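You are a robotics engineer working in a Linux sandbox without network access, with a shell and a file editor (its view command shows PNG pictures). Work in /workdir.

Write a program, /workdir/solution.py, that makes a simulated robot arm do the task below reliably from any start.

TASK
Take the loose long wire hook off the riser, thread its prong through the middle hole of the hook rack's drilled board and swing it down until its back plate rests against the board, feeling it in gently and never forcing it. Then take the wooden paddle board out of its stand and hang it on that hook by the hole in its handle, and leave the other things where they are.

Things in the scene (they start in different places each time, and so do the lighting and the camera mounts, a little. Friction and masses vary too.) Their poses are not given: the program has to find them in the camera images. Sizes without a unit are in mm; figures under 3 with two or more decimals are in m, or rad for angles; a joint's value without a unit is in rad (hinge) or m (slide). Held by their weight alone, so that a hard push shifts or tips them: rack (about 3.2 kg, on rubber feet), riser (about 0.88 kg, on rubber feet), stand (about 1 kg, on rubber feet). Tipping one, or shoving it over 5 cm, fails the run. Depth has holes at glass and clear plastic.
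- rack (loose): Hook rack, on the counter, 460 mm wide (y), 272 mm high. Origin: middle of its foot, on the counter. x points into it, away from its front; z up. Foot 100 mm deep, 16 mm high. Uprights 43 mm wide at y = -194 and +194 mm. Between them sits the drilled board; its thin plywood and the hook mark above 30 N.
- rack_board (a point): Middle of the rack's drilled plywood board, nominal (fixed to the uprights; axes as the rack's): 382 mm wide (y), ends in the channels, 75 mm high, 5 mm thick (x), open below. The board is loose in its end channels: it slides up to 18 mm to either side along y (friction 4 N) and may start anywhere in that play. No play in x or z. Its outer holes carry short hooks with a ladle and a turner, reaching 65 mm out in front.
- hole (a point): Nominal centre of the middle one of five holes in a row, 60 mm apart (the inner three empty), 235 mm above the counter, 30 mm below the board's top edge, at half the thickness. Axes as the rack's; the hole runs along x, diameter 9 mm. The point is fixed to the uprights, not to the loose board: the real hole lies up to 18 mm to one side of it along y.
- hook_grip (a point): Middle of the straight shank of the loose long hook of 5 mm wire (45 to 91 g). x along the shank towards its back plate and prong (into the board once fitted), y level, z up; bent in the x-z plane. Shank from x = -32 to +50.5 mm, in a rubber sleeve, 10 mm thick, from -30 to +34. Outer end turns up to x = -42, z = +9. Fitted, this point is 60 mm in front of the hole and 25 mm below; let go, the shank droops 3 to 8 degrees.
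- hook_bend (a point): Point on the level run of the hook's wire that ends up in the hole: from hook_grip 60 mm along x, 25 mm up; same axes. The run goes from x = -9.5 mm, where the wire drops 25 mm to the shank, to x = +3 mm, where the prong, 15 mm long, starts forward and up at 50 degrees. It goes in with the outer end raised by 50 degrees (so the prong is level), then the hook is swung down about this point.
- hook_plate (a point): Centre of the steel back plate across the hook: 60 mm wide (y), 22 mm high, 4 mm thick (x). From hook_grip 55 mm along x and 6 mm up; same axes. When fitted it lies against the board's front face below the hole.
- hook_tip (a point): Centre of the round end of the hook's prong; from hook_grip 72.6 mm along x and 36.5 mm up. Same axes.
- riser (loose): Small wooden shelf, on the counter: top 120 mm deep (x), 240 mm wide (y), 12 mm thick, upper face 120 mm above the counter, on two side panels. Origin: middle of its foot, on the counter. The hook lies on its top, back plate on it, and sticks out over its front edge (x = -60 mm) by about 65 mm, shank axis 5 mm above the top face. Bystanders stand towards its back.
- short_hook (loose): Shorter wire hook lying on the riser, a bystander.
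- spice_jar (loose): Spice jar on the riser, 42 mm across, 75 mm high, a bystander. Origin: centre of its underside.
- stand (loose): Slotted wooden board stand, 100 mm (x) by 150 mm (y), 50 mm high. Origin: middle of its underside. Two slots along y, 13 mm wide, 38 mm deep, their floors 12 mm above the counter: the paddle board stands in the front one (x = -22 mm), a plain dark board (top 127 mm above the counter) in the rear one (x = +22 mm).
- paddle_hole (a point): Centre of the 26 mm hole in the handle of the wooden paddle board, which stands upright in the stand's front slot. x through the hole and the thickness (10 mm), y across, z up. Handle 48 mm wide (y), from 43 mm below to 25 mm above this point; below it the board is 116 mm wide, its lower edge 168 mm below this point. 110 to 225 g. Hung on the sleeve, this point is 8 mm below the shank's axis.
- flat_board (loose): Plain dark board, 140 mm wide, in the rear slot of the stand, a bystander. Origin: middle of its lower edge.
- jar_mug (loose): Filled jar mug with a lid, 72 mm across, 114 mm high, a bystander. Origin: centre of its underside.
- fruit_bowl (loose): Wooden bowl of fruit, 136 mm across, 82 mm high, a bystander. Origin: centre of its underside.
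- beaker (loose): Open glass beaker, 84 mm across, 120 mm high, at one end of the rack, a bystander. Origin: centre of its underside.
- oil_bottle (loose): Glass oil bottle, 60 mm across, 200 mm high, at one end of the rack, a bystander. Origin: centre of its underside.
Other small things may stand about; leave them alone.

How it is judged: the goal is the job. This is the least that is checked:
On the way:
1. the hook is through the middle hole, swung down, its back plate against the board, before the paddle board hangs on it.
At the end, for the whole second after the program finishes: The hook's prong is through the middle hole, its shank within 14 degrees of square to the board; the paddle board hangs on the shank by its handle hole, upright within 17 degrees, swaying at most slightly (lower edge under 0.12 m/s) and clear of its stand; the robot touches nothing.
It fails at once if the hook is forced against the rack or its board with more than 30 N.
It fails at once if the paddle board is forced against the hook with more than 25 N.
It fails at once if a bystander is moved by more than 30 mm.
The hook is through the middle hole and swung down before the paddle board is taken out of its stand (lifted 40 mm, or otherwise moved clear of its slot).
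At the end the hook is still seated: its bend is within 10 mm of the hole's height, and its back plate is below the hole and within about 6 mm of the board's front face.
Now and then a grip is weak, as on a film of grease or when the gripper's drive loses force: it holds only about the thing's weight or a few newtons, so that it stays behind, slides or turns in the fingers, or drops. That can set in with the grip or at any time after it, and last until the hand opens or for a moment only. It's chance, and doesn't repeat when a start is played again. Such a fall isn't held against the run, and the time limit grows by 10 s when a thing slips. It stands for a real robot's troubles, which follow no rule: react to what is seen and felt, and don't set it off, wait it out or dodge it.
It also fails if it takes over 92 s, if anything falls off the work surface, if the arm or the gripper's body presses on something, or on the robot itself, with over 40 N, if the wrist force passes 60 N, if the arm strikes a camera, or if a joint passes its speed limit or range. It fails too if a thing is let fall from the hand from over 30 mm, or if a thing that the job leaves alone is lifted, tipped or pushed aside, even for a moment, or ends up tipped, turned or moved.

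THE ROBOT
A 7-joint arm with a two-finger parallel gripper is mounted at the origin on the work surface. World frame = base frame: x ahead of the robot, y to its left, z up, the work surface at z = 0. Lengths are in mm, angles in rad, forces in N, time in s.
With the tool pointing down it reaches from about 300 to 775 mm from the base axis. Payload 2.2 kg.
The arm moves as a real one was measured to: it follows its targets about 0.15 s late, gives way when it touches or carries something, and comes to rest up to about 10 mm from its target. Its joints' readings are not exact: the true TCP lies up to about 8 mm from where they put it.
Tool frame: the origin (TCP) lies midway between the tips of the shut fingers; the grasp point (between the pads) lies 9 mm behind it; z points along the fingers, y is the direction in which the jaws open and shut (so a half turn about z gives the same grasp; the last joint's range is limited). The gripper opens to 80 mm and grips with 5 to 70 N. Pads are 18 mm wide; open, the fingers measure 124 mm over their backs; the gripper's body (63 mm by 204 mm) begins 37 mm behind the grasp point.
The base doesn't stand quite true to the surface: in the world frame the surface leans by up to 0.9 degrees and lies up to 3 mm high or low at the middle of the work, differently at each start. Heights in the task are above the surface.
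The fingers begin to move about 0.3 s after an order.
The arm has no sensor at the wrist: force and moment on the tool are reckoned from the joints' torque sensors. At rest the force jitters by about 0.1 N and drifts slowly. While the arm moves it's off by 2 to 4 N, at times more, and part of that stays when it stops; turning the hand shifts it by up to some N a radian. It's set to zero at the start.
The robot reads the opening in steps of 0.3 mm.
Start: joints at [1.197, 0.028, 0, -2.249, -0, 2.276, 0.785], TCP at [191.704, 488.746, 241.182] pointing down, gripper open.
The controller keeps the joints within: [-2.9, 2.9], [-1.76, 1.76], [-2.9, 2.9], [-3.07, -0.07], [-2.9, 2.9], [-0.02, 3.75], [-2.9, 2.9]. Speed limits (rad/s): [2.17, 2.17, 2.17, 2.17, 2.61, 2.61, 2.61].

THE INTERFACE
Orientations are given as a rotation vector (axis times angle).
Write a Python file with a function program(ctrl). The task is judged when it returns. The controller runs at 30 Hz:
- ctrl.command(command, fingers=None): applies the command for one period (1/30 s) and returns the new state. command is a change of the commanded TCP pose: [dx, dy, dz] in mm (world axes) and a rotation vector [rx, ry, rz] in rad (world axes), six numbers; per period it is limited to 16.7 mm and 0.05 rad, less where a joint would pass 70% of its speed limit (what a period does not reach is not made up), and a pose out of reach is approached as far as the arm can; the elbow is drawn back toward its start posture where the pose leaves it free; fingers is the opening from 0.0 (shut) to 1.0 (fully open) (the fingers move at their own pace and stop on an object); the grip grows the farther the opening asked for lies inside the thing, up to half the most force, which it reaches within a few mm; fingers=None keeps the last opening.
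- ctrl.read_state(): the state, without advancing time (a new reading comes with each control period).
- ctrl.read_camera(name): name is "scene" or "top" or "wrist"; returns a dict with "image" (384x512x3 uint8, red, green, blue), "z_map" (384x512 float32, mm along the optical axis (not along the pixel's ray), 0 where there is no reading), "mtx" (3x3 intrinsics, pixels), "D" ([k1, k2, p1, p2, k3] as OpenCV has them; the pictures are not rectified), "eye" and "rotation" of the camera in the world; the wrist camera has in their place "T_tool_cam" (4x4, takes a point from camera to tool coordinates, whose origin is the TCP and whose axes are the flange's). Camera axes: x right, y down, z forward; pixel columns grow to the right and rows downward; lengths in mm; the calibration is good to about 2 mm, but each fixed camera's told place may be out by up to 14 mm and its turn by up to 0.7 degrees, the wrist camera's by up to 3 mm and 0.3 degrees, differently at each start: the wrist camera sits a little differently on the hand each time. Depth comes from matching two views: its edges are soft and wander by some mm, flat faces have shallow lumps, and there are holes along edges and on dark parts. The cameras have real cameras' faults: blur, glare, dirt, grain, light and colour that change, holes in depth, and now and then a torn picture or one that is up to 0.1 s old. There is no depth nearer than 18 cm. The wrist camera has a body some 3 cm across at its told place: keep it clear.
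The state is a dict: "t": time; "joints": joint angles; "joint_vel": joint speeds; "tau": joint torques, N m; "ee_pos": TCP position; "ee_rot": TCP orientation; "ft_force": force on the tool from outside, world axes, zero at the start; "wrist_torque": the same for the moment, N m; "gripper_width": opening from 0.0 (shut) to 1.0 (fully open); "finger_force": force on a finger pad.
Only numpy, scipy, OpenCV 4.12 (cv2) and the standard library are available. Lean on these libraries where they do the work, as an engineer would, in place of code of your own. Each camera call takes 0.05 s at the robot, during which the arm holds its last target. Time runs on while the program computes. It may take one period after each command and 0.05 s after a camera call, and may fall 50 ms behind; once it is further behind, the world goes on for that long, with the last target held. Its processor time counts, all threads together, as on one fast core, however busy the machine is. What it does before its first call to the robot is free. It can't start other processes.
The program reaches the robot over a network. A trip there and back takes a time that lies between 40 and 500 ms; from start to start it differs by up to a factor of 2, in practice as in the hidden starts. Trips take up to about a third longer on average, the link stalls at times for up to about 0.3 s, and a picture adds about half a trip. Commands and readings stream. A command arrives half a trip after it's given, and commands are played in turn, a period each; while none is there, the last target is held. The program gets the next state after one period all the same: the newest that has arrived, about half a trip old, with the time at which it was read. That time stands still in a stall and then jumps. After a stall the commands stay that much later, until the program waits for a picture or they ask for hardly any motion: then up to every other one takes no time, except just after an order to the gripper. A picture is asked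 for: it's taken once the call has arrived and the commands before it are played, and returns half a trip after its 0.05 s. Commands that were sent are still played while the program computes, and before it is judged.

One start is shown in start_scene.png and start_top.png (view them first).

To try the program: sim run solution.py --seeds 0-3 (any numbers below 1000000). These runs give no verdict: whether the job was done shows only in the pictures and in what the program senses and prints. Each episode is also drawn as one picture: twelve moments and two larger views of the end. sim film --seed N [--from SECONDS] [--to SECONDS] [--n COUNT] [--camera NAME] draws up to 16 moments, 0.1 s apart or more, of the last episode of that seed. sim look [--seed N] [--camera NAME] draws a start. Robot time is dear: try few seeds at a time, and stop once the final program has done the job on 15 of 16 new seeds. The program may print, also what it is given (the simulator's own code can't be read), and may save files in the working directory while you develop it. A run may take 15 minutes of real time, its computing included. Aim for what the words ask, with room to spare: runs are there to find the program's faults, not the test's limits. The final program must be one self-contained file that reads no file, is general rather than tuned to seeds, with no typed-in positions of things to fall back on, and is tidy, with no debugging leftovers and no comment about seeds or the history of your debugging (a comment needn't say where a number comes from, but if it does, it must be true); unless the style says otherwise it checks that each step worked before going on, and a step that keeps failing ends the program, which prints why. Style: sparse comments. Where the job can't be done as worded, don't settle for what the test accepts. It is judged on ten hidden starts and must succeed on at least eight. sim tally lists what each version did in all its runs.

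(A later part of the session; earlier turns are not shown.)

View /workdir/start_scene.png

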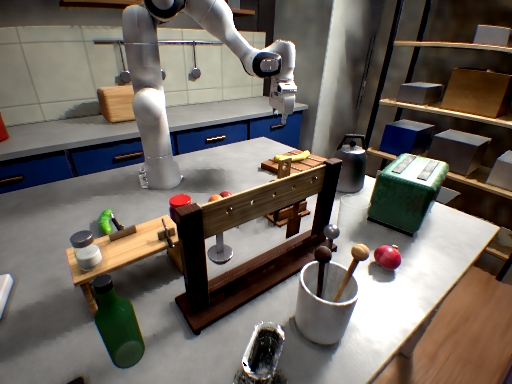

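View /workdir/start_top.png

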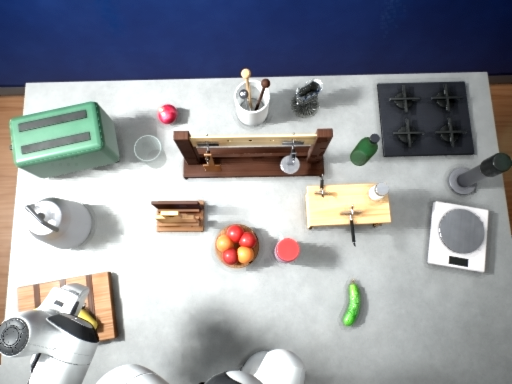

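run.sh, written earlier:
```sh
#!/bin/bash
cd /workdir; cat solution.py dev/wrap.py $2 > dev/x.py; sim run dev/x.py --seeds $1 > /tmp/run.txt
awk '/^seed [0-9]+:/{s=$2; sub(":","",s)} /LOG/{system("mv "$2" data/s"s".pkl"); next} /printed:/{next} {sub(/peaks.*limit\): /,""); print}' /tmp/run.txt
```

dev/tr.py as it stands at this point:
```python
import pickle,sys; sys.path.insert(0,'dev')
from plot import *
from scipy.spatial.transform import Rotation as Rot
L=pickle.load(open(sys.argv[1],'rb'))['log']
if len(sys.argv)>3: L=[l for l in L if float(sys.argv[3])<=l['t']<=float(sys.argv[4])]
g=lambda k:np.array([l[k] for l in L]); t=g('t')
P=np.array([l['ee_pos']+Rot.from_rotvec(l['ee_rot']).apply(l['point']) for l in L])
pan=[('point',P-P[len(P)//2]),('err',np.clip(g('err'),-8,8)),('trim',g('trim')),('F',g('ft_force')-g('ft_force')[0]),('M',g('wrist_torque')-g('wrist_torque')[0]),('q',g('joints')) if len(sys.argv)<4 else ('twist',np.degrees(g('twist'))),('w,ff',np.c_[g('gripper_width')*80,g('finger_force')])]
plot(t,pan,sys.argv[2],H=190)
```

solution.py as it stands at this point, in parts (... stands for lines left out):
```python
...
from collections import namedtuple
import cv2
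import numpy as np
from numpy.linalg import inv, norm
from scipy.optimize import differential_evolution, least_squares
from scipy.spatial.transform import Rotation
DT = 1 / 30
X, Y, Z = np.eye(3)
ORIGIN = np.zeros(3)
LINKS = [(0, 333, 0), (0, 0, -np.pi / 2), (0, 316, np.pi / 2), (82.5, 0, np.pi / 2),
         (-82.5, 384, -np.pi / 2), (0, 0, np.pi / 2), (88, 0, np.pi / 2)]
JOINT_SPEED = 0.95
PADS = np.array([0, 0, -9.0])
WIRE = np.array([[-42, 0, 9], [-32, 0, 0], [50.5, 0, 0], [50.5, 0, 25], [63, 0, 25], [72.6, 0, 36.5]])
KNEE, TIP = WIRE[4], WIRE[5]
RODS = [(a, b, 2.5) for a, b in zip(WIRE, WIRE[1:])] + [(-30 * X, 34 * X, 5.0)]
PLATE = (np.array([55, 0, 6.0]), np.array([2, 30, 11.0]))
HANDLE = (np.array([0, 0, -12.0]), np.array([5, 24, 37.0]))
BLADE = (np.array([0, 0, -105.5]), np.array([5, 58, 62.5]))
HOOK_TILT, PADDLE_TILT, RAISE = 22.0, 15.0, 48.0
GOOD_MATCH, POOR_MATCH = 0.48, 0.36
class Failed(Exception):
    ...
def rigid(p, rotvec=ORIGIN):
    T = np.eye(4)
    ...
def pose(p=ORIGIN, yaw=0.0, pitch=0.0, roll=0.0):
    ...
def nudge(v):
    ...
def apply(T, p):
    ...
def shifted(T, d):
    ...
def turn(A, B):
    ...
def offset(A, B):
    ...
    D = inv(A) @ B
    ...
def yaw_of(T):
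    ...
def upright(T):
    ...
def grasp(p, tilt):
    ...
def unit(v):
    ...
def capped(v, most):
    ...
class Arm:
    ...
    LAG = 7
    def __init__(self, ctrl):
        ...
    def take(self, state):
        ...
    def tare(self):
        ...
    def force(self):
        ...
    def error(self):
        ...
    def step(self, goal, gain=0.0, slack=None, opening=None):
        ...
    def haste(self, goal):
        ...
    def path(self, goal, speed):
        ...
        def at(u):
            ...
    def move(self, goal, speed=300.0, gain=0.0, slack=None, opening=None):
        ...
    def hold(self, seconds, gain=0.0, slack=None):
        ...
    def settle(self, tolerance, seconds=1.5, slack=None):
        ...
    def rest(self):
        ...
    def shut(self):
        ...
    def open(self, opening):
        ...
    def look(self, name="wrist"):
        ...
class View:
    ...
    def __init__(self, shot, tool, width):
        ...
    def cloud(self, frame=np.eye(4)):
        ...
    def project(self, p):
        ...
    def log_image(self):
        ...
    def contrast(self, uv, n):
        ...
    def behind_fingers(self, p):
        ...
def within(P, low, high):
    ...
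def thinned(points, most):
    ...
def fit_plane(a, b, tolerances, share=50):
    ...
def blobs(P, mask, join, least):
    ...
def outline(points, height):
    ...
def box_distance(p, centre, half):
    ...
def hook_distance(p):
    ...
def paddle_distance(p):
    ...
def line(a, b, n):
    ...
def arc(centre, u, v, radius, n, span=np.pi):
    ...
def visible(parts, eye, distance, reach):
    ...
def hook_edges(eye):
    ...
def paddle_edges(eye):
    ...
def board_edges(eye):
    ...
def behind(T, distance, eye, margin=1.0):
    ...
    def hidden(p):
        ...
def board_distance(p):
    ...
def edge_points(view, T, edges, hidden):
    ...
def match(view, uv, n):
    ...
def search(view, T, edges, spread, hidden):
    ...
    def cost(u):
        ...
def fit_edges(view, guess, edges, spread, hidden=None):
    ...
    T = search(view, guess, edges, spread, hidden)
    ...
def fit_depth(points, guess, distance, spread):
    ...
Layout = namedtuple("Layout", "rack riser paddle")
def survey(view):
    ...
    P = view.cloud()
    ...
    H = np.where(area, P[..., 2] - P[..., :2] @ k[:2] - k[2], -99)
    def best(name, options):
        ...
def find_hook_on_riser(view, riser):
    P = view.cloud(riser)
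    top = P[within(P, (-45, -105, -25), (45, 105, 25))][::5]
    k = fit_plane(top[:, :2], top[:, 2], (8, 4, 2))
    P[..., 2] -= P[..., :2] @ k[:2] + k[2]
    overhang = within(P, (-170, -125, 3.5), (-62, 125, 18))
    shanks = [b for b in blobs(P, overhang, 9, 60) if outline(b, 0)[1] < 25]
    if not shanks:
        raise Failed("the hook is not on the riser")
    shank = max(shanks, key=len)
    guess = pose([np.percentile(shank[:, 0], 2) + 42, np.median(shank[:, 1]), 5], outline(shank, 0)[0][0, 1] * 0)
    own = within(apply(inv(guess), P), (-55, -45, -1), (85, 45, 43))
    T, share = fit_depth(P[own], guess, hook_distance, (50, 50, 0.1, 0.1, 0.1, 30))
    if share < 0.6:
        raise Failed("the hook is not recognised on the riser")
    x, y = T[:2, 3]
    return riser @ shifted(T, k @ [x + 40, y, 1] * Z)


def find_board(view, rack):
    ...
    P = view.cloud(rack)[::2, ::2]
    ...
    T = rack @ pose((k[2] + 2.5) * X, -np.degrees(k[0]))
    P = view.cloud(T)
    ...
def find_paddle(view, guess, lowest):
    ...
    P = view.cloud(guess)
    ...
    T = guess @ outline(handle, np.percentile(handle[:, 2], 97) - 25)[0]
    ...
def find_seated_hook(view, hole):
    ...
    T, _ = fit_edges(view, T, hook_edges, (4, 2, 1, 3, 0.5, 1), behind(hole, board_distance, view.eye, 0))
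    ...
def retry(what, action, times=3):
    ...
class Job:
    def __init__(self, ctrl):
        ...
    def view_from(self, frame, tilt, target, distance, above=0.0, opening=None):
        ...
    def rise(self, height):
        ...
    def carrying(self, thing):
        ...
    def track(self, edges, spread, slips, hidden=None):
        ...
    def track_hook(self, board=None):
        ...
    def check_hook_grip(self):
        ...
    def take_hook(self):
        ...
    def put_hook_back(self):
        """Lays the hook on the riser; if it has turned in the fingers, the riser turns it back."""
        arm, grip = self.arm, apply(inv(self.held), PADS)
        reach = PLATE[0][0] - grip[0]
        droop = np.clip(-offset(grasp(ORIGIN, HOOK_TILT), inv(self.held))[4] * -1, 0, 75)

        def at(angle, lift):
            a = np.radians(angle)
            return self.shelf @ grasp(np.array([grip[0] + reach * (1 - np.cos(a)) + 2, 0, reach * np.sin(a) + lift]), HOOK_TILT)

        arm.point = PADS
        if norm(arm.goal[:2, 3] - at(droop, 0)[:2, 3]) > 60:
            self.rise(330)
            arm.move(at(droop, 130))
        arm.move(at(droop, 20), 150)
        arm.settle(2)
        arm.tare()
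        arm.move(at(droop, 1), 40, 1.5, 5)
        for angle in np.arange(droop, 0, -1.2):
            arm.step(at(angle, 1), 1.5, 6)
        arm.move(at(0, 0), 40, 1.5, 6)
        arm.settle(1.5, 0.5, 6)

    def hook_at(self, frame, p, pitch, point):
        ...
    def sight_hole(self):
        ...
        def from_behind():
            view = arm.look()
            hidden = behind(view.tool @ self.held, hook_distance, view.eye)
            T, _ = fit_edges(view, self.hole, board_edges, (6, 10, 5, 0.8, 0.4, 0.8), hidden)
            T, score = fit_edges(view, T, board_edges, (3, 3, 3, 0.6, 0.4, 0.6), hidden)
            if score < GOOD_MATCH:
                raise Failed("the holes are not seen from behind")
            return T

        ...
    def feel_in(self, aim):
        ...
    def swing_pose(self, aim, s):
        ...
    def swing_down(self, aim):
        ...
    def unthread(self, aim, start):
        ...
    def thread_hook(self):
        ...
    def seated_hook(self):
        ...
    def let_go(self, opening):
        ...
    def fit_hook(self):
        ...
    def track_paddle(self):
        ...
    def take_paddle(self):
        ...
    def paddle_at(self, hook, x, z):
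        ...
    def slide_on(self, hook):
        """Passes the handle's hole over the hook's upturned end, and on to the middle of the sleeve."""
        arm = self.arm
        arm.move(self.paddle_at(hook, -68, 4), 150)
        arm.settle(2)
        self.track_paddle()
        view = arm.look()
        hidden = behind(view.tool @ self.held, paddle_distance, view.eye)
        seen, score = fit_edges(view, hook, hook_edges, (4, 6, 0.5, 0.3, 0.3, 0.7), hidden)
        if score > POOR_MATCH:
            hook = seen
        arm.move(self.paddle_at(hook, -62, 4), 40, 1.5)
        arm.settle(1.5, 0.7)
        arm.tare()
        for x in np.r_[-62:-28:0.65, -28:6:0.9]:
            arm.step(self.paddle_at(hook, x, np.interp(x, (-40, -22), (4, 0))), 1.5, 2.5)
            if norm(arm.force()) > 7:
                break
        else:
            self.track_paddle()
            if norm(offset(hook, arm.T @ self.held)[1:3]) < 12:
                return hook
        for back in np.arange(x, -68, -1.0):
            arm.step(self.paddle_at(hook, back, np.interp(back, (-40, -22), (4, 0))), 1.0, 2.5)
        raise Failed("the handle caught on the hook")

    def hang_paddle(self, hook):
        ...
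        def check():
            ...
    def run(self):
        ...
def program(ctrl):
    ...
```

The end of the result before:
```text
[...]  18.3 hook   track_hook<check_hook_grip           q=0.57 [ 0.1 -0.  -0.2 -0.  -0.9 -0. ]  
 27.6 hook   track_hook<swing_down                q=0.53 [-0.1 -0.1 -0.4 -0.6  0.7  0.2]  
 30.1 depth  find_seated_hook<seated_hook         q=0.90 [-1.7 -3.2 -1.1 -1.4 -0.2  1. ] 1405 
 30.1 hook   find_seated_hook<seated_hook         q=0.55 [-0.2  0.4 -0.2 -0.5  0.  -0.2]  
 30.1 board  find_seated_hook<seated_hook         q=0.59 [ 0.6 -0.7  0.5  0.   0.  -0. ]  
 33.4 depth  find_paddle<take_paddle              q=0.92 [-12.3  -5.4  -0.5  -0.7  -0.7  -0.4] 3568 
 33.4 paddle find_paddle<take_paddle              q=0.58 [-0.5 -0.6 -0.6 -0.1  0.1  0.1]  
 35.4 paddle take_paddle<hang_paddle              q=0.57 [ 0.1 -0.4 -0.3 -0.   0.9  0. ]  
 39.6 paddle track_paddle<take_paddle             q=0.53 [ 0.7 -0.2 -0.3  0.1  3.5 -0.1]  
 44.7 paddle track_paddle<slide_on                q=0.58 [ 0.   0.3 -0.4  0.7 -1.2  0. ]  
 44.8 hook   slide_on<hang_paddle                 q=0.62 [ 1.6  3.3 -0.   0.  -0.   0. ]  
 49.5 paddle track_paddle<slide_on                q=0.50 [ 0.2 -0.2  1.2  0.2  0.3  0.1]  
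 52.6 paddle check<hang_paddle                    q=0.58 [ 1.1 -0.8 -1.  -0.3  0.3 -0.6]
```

```bash
cd /workdir; sed -i "s/g('ft_force')-g('ft_force')\[0\]/g('ft_force')-g('zero')/" dev/tr.py; python3 dev/tr.py data/s4.pkl /tmp/c.png 16 30; python3 dev/tr.py data/s4.pkl /tmp/d.png 30 55
```

View /tmp/n4.png

View /tmp/c.png

View /tmp/d.png

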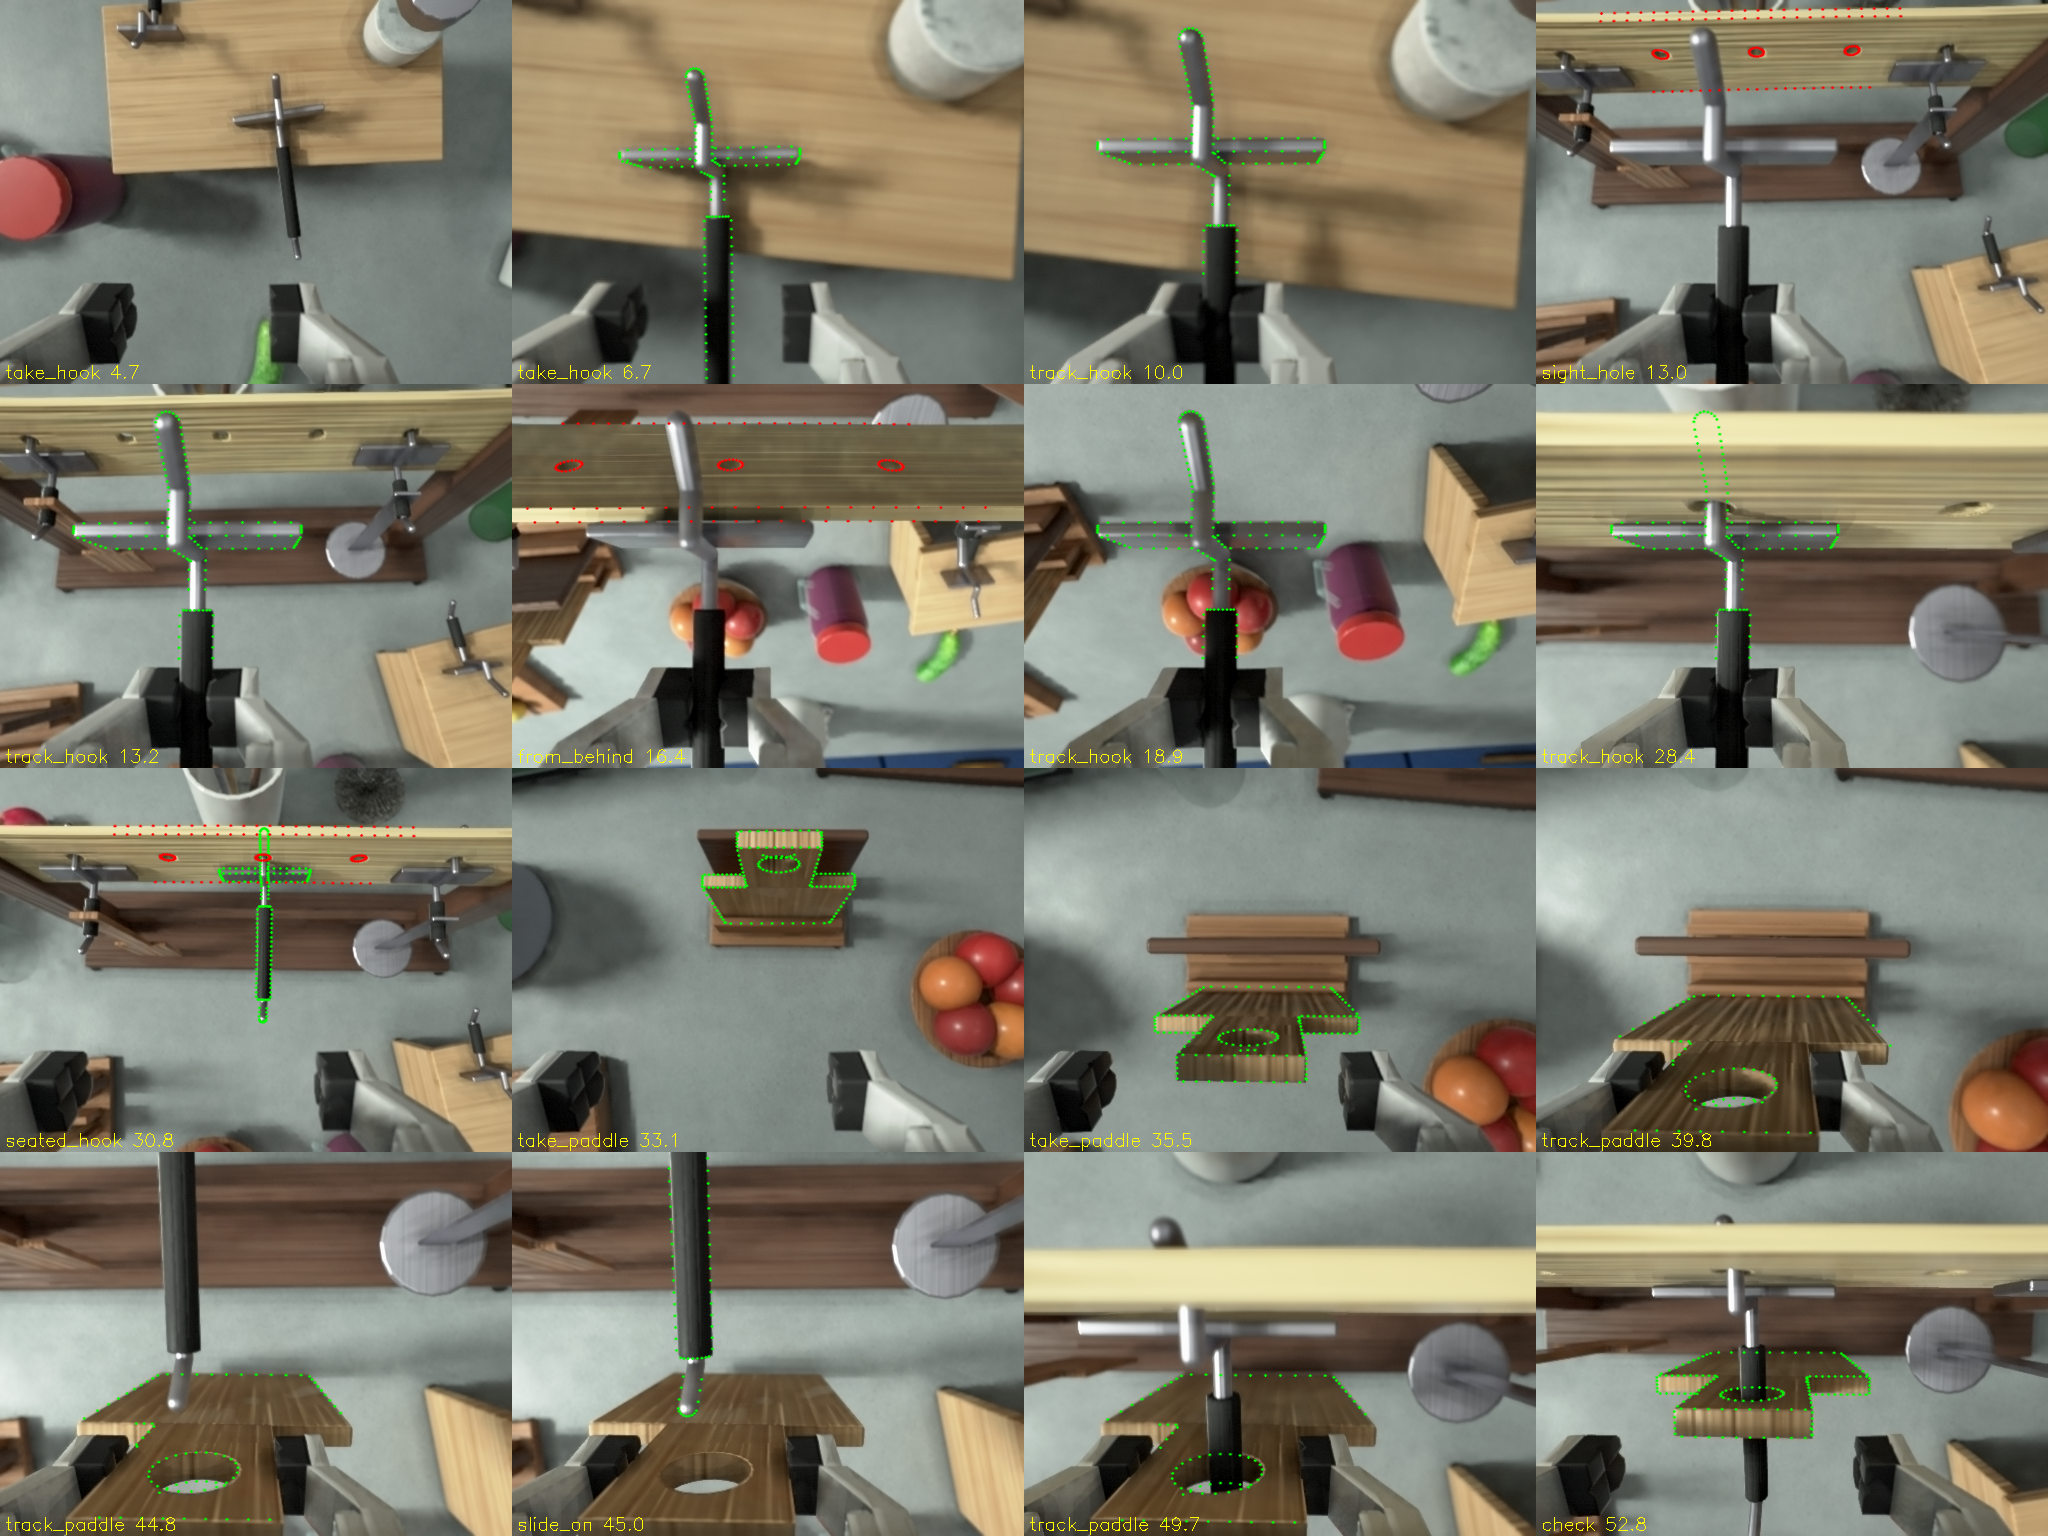

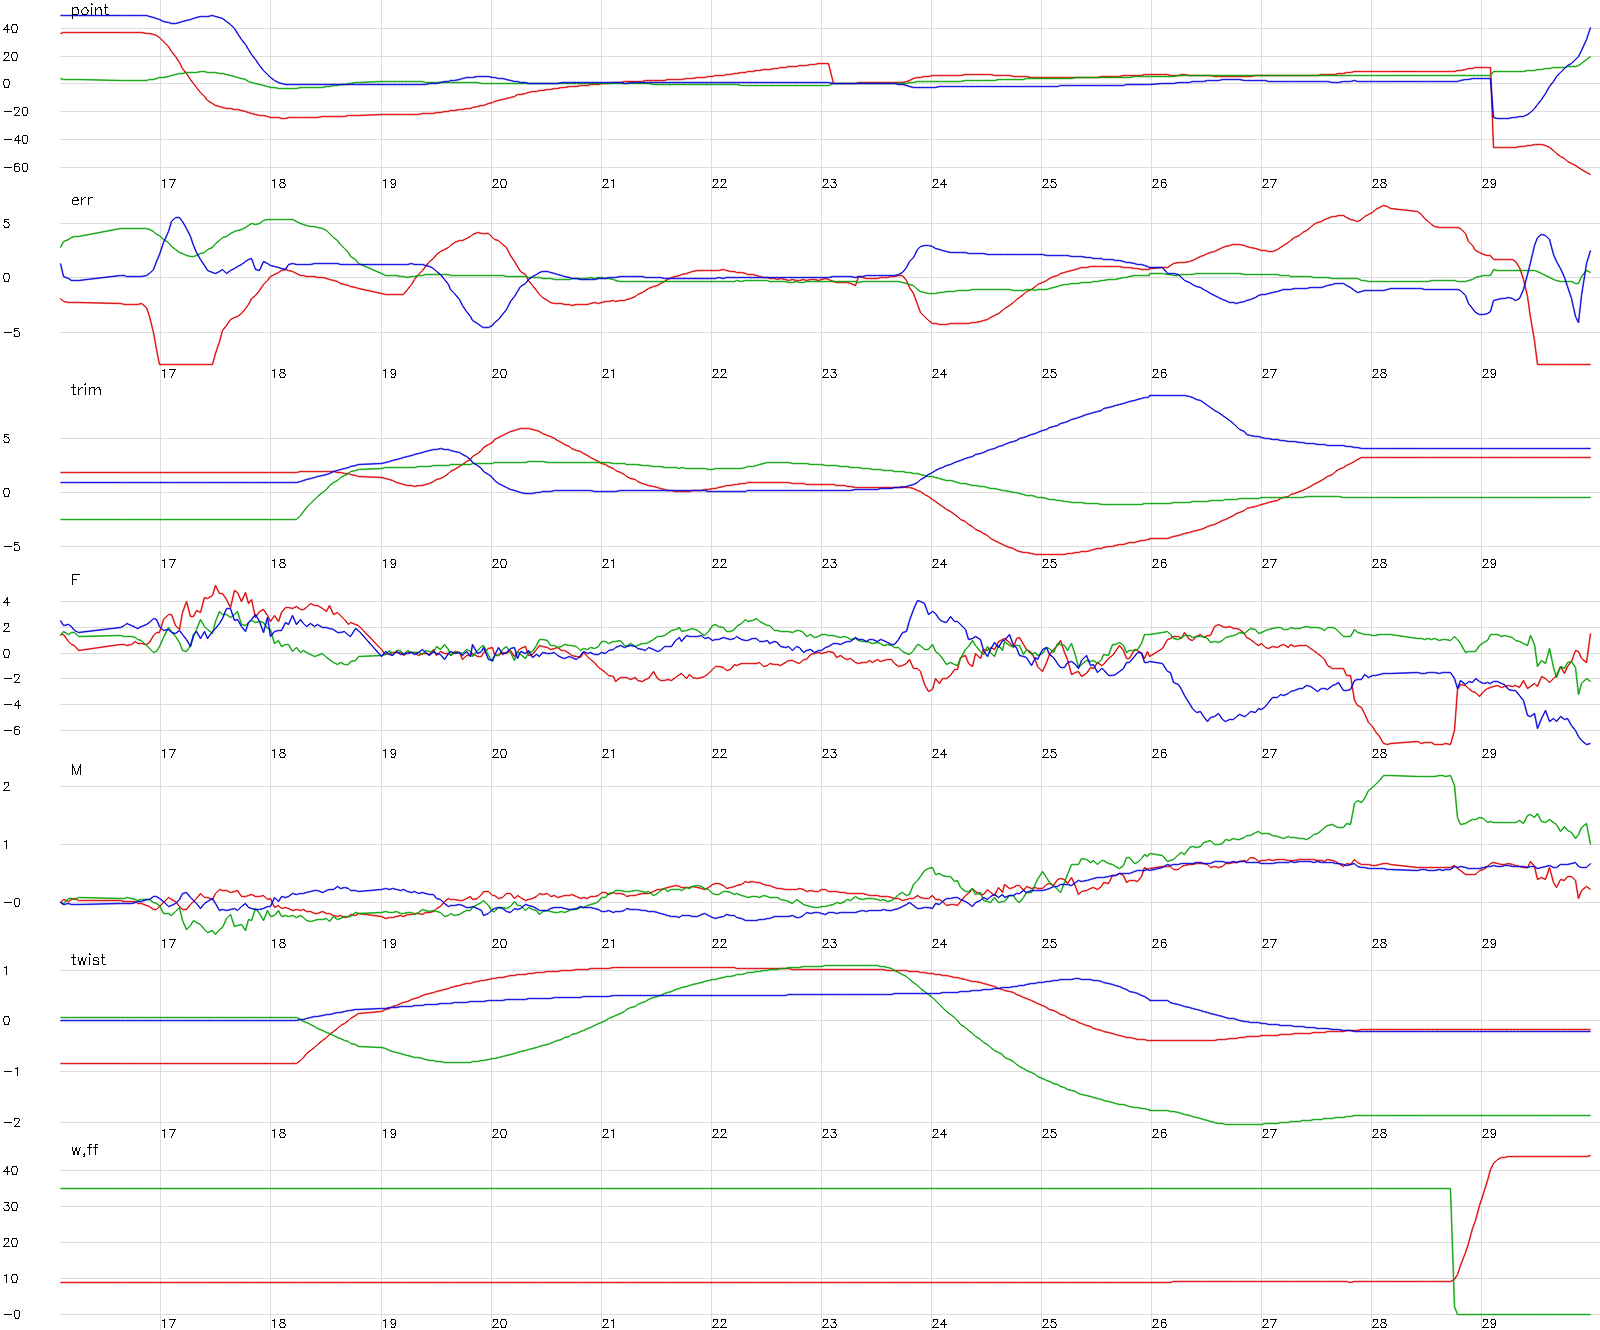

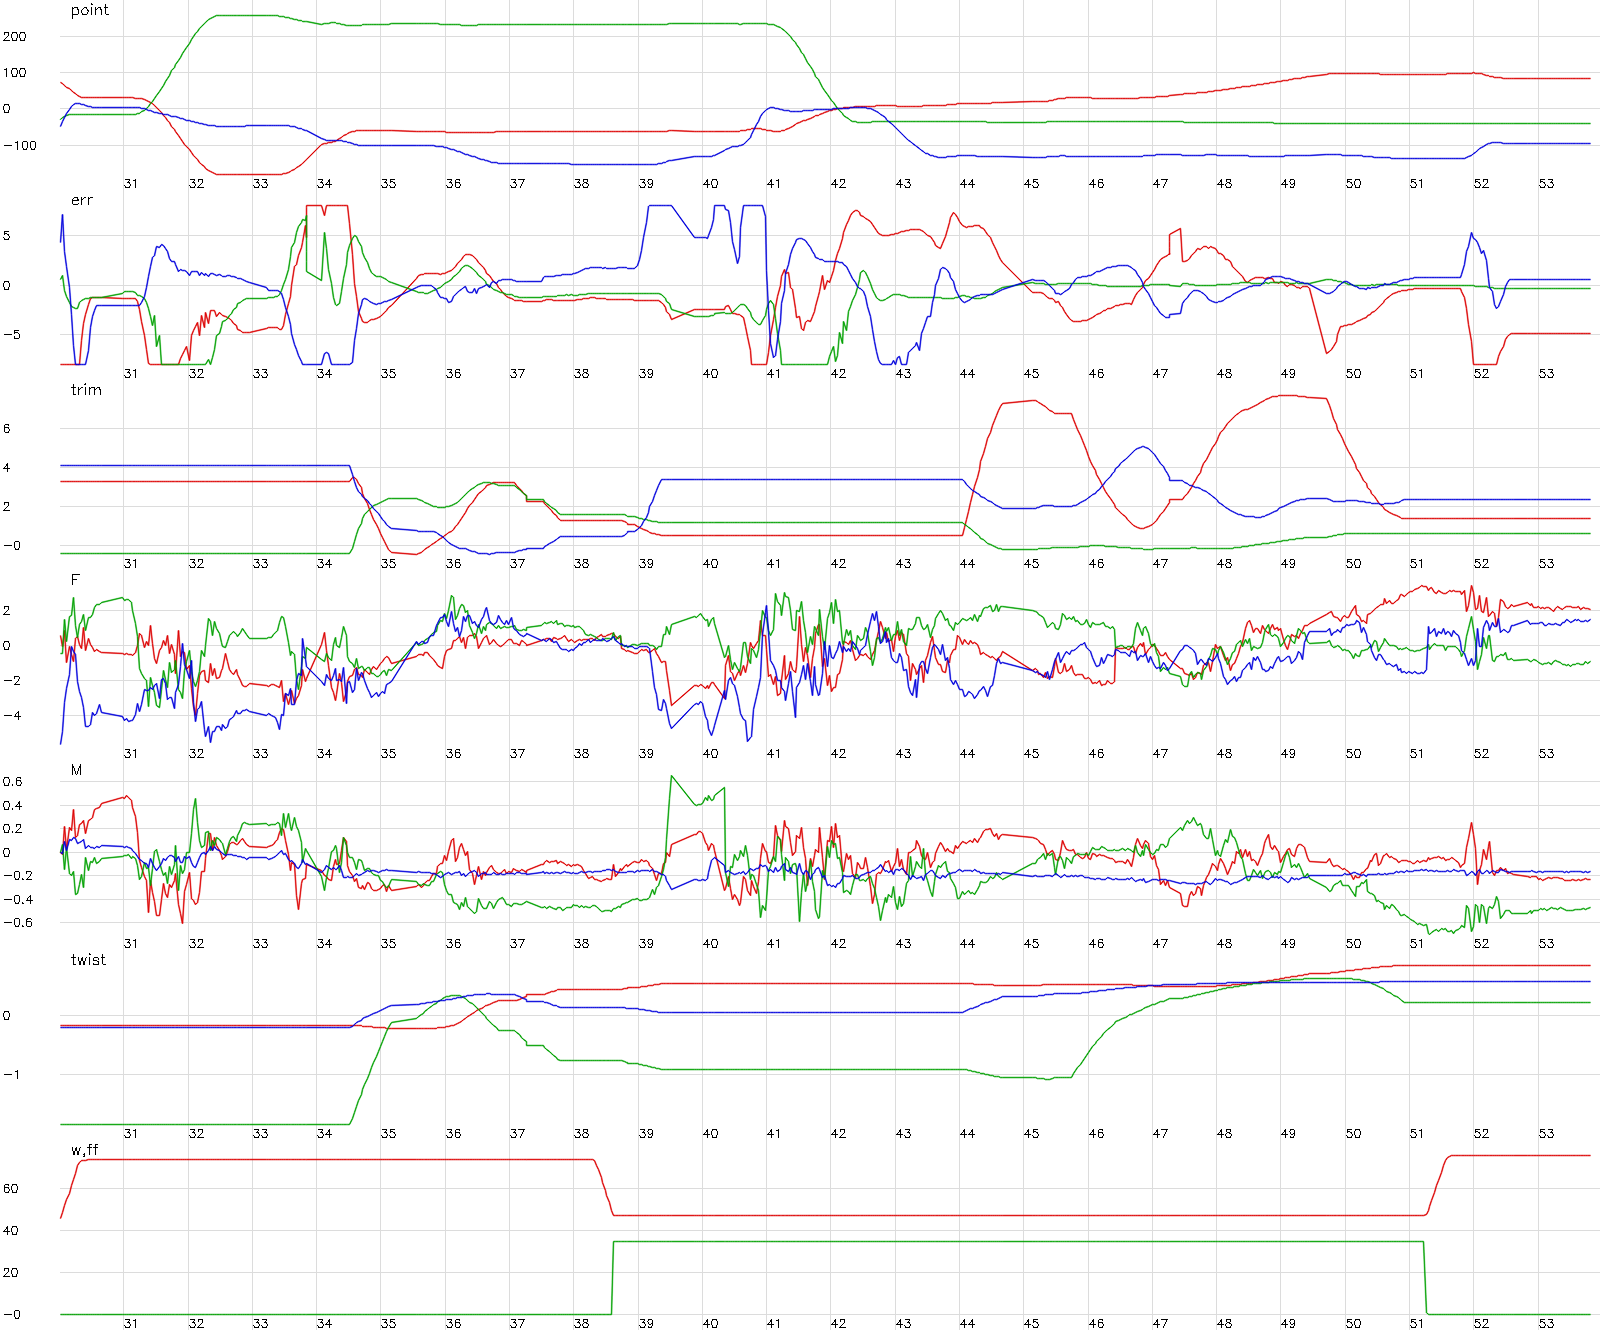

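```bash
cd /workdir; python3 - <<'E'
s=open('solution.py').read()
s=s.replace("(6, 10, 5, 0.8, 0.4, 0.8)","(7, 15, 6, 0.8, 0.4, 1.0)")
s=s.replace("""        arm.move(self.paddle_at(hook, -68, 4), 150)
        arm.settle(2)
""","""        arm.settle(2.5, 1.0)
""").replace("""        arm.move(self.paddle_at(hook, -62, 4), 40, 1.5)
        arm.settle(1.5, 0.7)
        arm.tare()
        for x in np.r_[-62:-28:0.65, -28:6:0.9]:
""","""        for x in np.r_[-75:-28:0.65, -28:6:0.9]:
            if x < -56:
                arm.tare()
""").replace("np.arange(x, -68, -1.0)","np.arange(x, -75, -1.0)")
s=s.replace(", outline(shank, 0)[0][0, 1] * 0)",")").replace("-offset(grasp(ORIGIN, HOOK_TILT), inv(self.held))[4] * -1","offset(grasp(ORIGIN, HOOK_TILT), inv(self.held))[4]")
open('solution.py','w').write(s)
E
time dev/run.sh 7-18 | grep -v drawn
```

```text
seed 7: ran (52.08 s, 1.16 s of it while the program computed)
  {'wrist_N': 4.38, 'joint_speed': 0.46}
    hook seated at 29.8 s
    paddle board hung at 50.7 s
seed 8: ran (55.7 s, 1.52 s of it while the program computed)
  {'wrist_N': 7.91, 'joint_speed': 0.69}
    hook seated at 32.9 s
    paddle board hung at 54.3 s
seed 9: ran (51.22 s, 1.43 s of it while the program computed)
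  {'wrist_N': 3.64, 'joint_speed': 0.51}
    hook seated at 29.9 s
    paddle board hung at 49.9 s
seed 10: ran (55.14 s, 1.38 s of it while the program computed)
  {'wrist_N': 7.12, 'joint_speed': 0.69}
    hook seated at 32.4 s
    paddle board hung at 53.7 s
seed 11: ran (54.69 s, 1.32 s of it while the program computed)
  {'wrist_N': 4.72, 'joint_speed': 0.67}
    hook seated at 31.5 s
    paddle board hung at 53.3 s
seed 12: ran (53.64 s, 0.73 s of it while the program computed)
  {'wrist_N': 7.02, 'joint_speed': 0.43}
    hook seated at 29.4 s
    paddle board hung at 52.3 s
seed 13: ran (53.57 s, 1.42 s of it while the program computed)
  {'wrist_N': 6.68, 'joint_speed': 0.62}
    hook seated at 31.3 s
    paddle board hung at 52.2 s
seed 14: ran (52.85 s, 1.02 s of it while the program computed)
  {'wrist_N': 6.04, 'joint_speed': 0.48}
    hook seated at 29.9 s
    paddle board hung at 51.4 s
seed 15: ran (69.43 s, 2.85 s of it while the program computed)
  {'wrist_N': 7.83, 'joint_speed': 0.69}
    fitting the hook: the hook has slipped in the fingers; trying again
    hook seated at 48.3 s
    paddle board hung at 68.1 s
seed 16: ran (55.83 s, 1.55 s of it while the program computed)
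  {'wrist_N': 7.0, 'joint_speed': 0.46}
    hook seated at 30.8 s
    paddle board hung at 54.4 s
seed 17: ran (81.47 s, 2.93 s of it while the program computed)
  {'wrist_N': 8.02, 'joint_speed': 0.49}
    fitting the hook: the hook has slipped in the fingers; trying again
    fitting the hook: the hook has slipped in the fingers; trying again
    hook seated at 59.5 s
    paddle board hung at 80.1 s
seed 18: ran (55.11 s, 2.02 s of it while the program computed)
  {'wrist_N': 6.14, 'joint_speed': 0.45}
    hook seated at 30.9 s
    paddle board hung at 53.7 s
12 run

real	11m41.915s
user	0m0.165s
sys	0m0.090s
```

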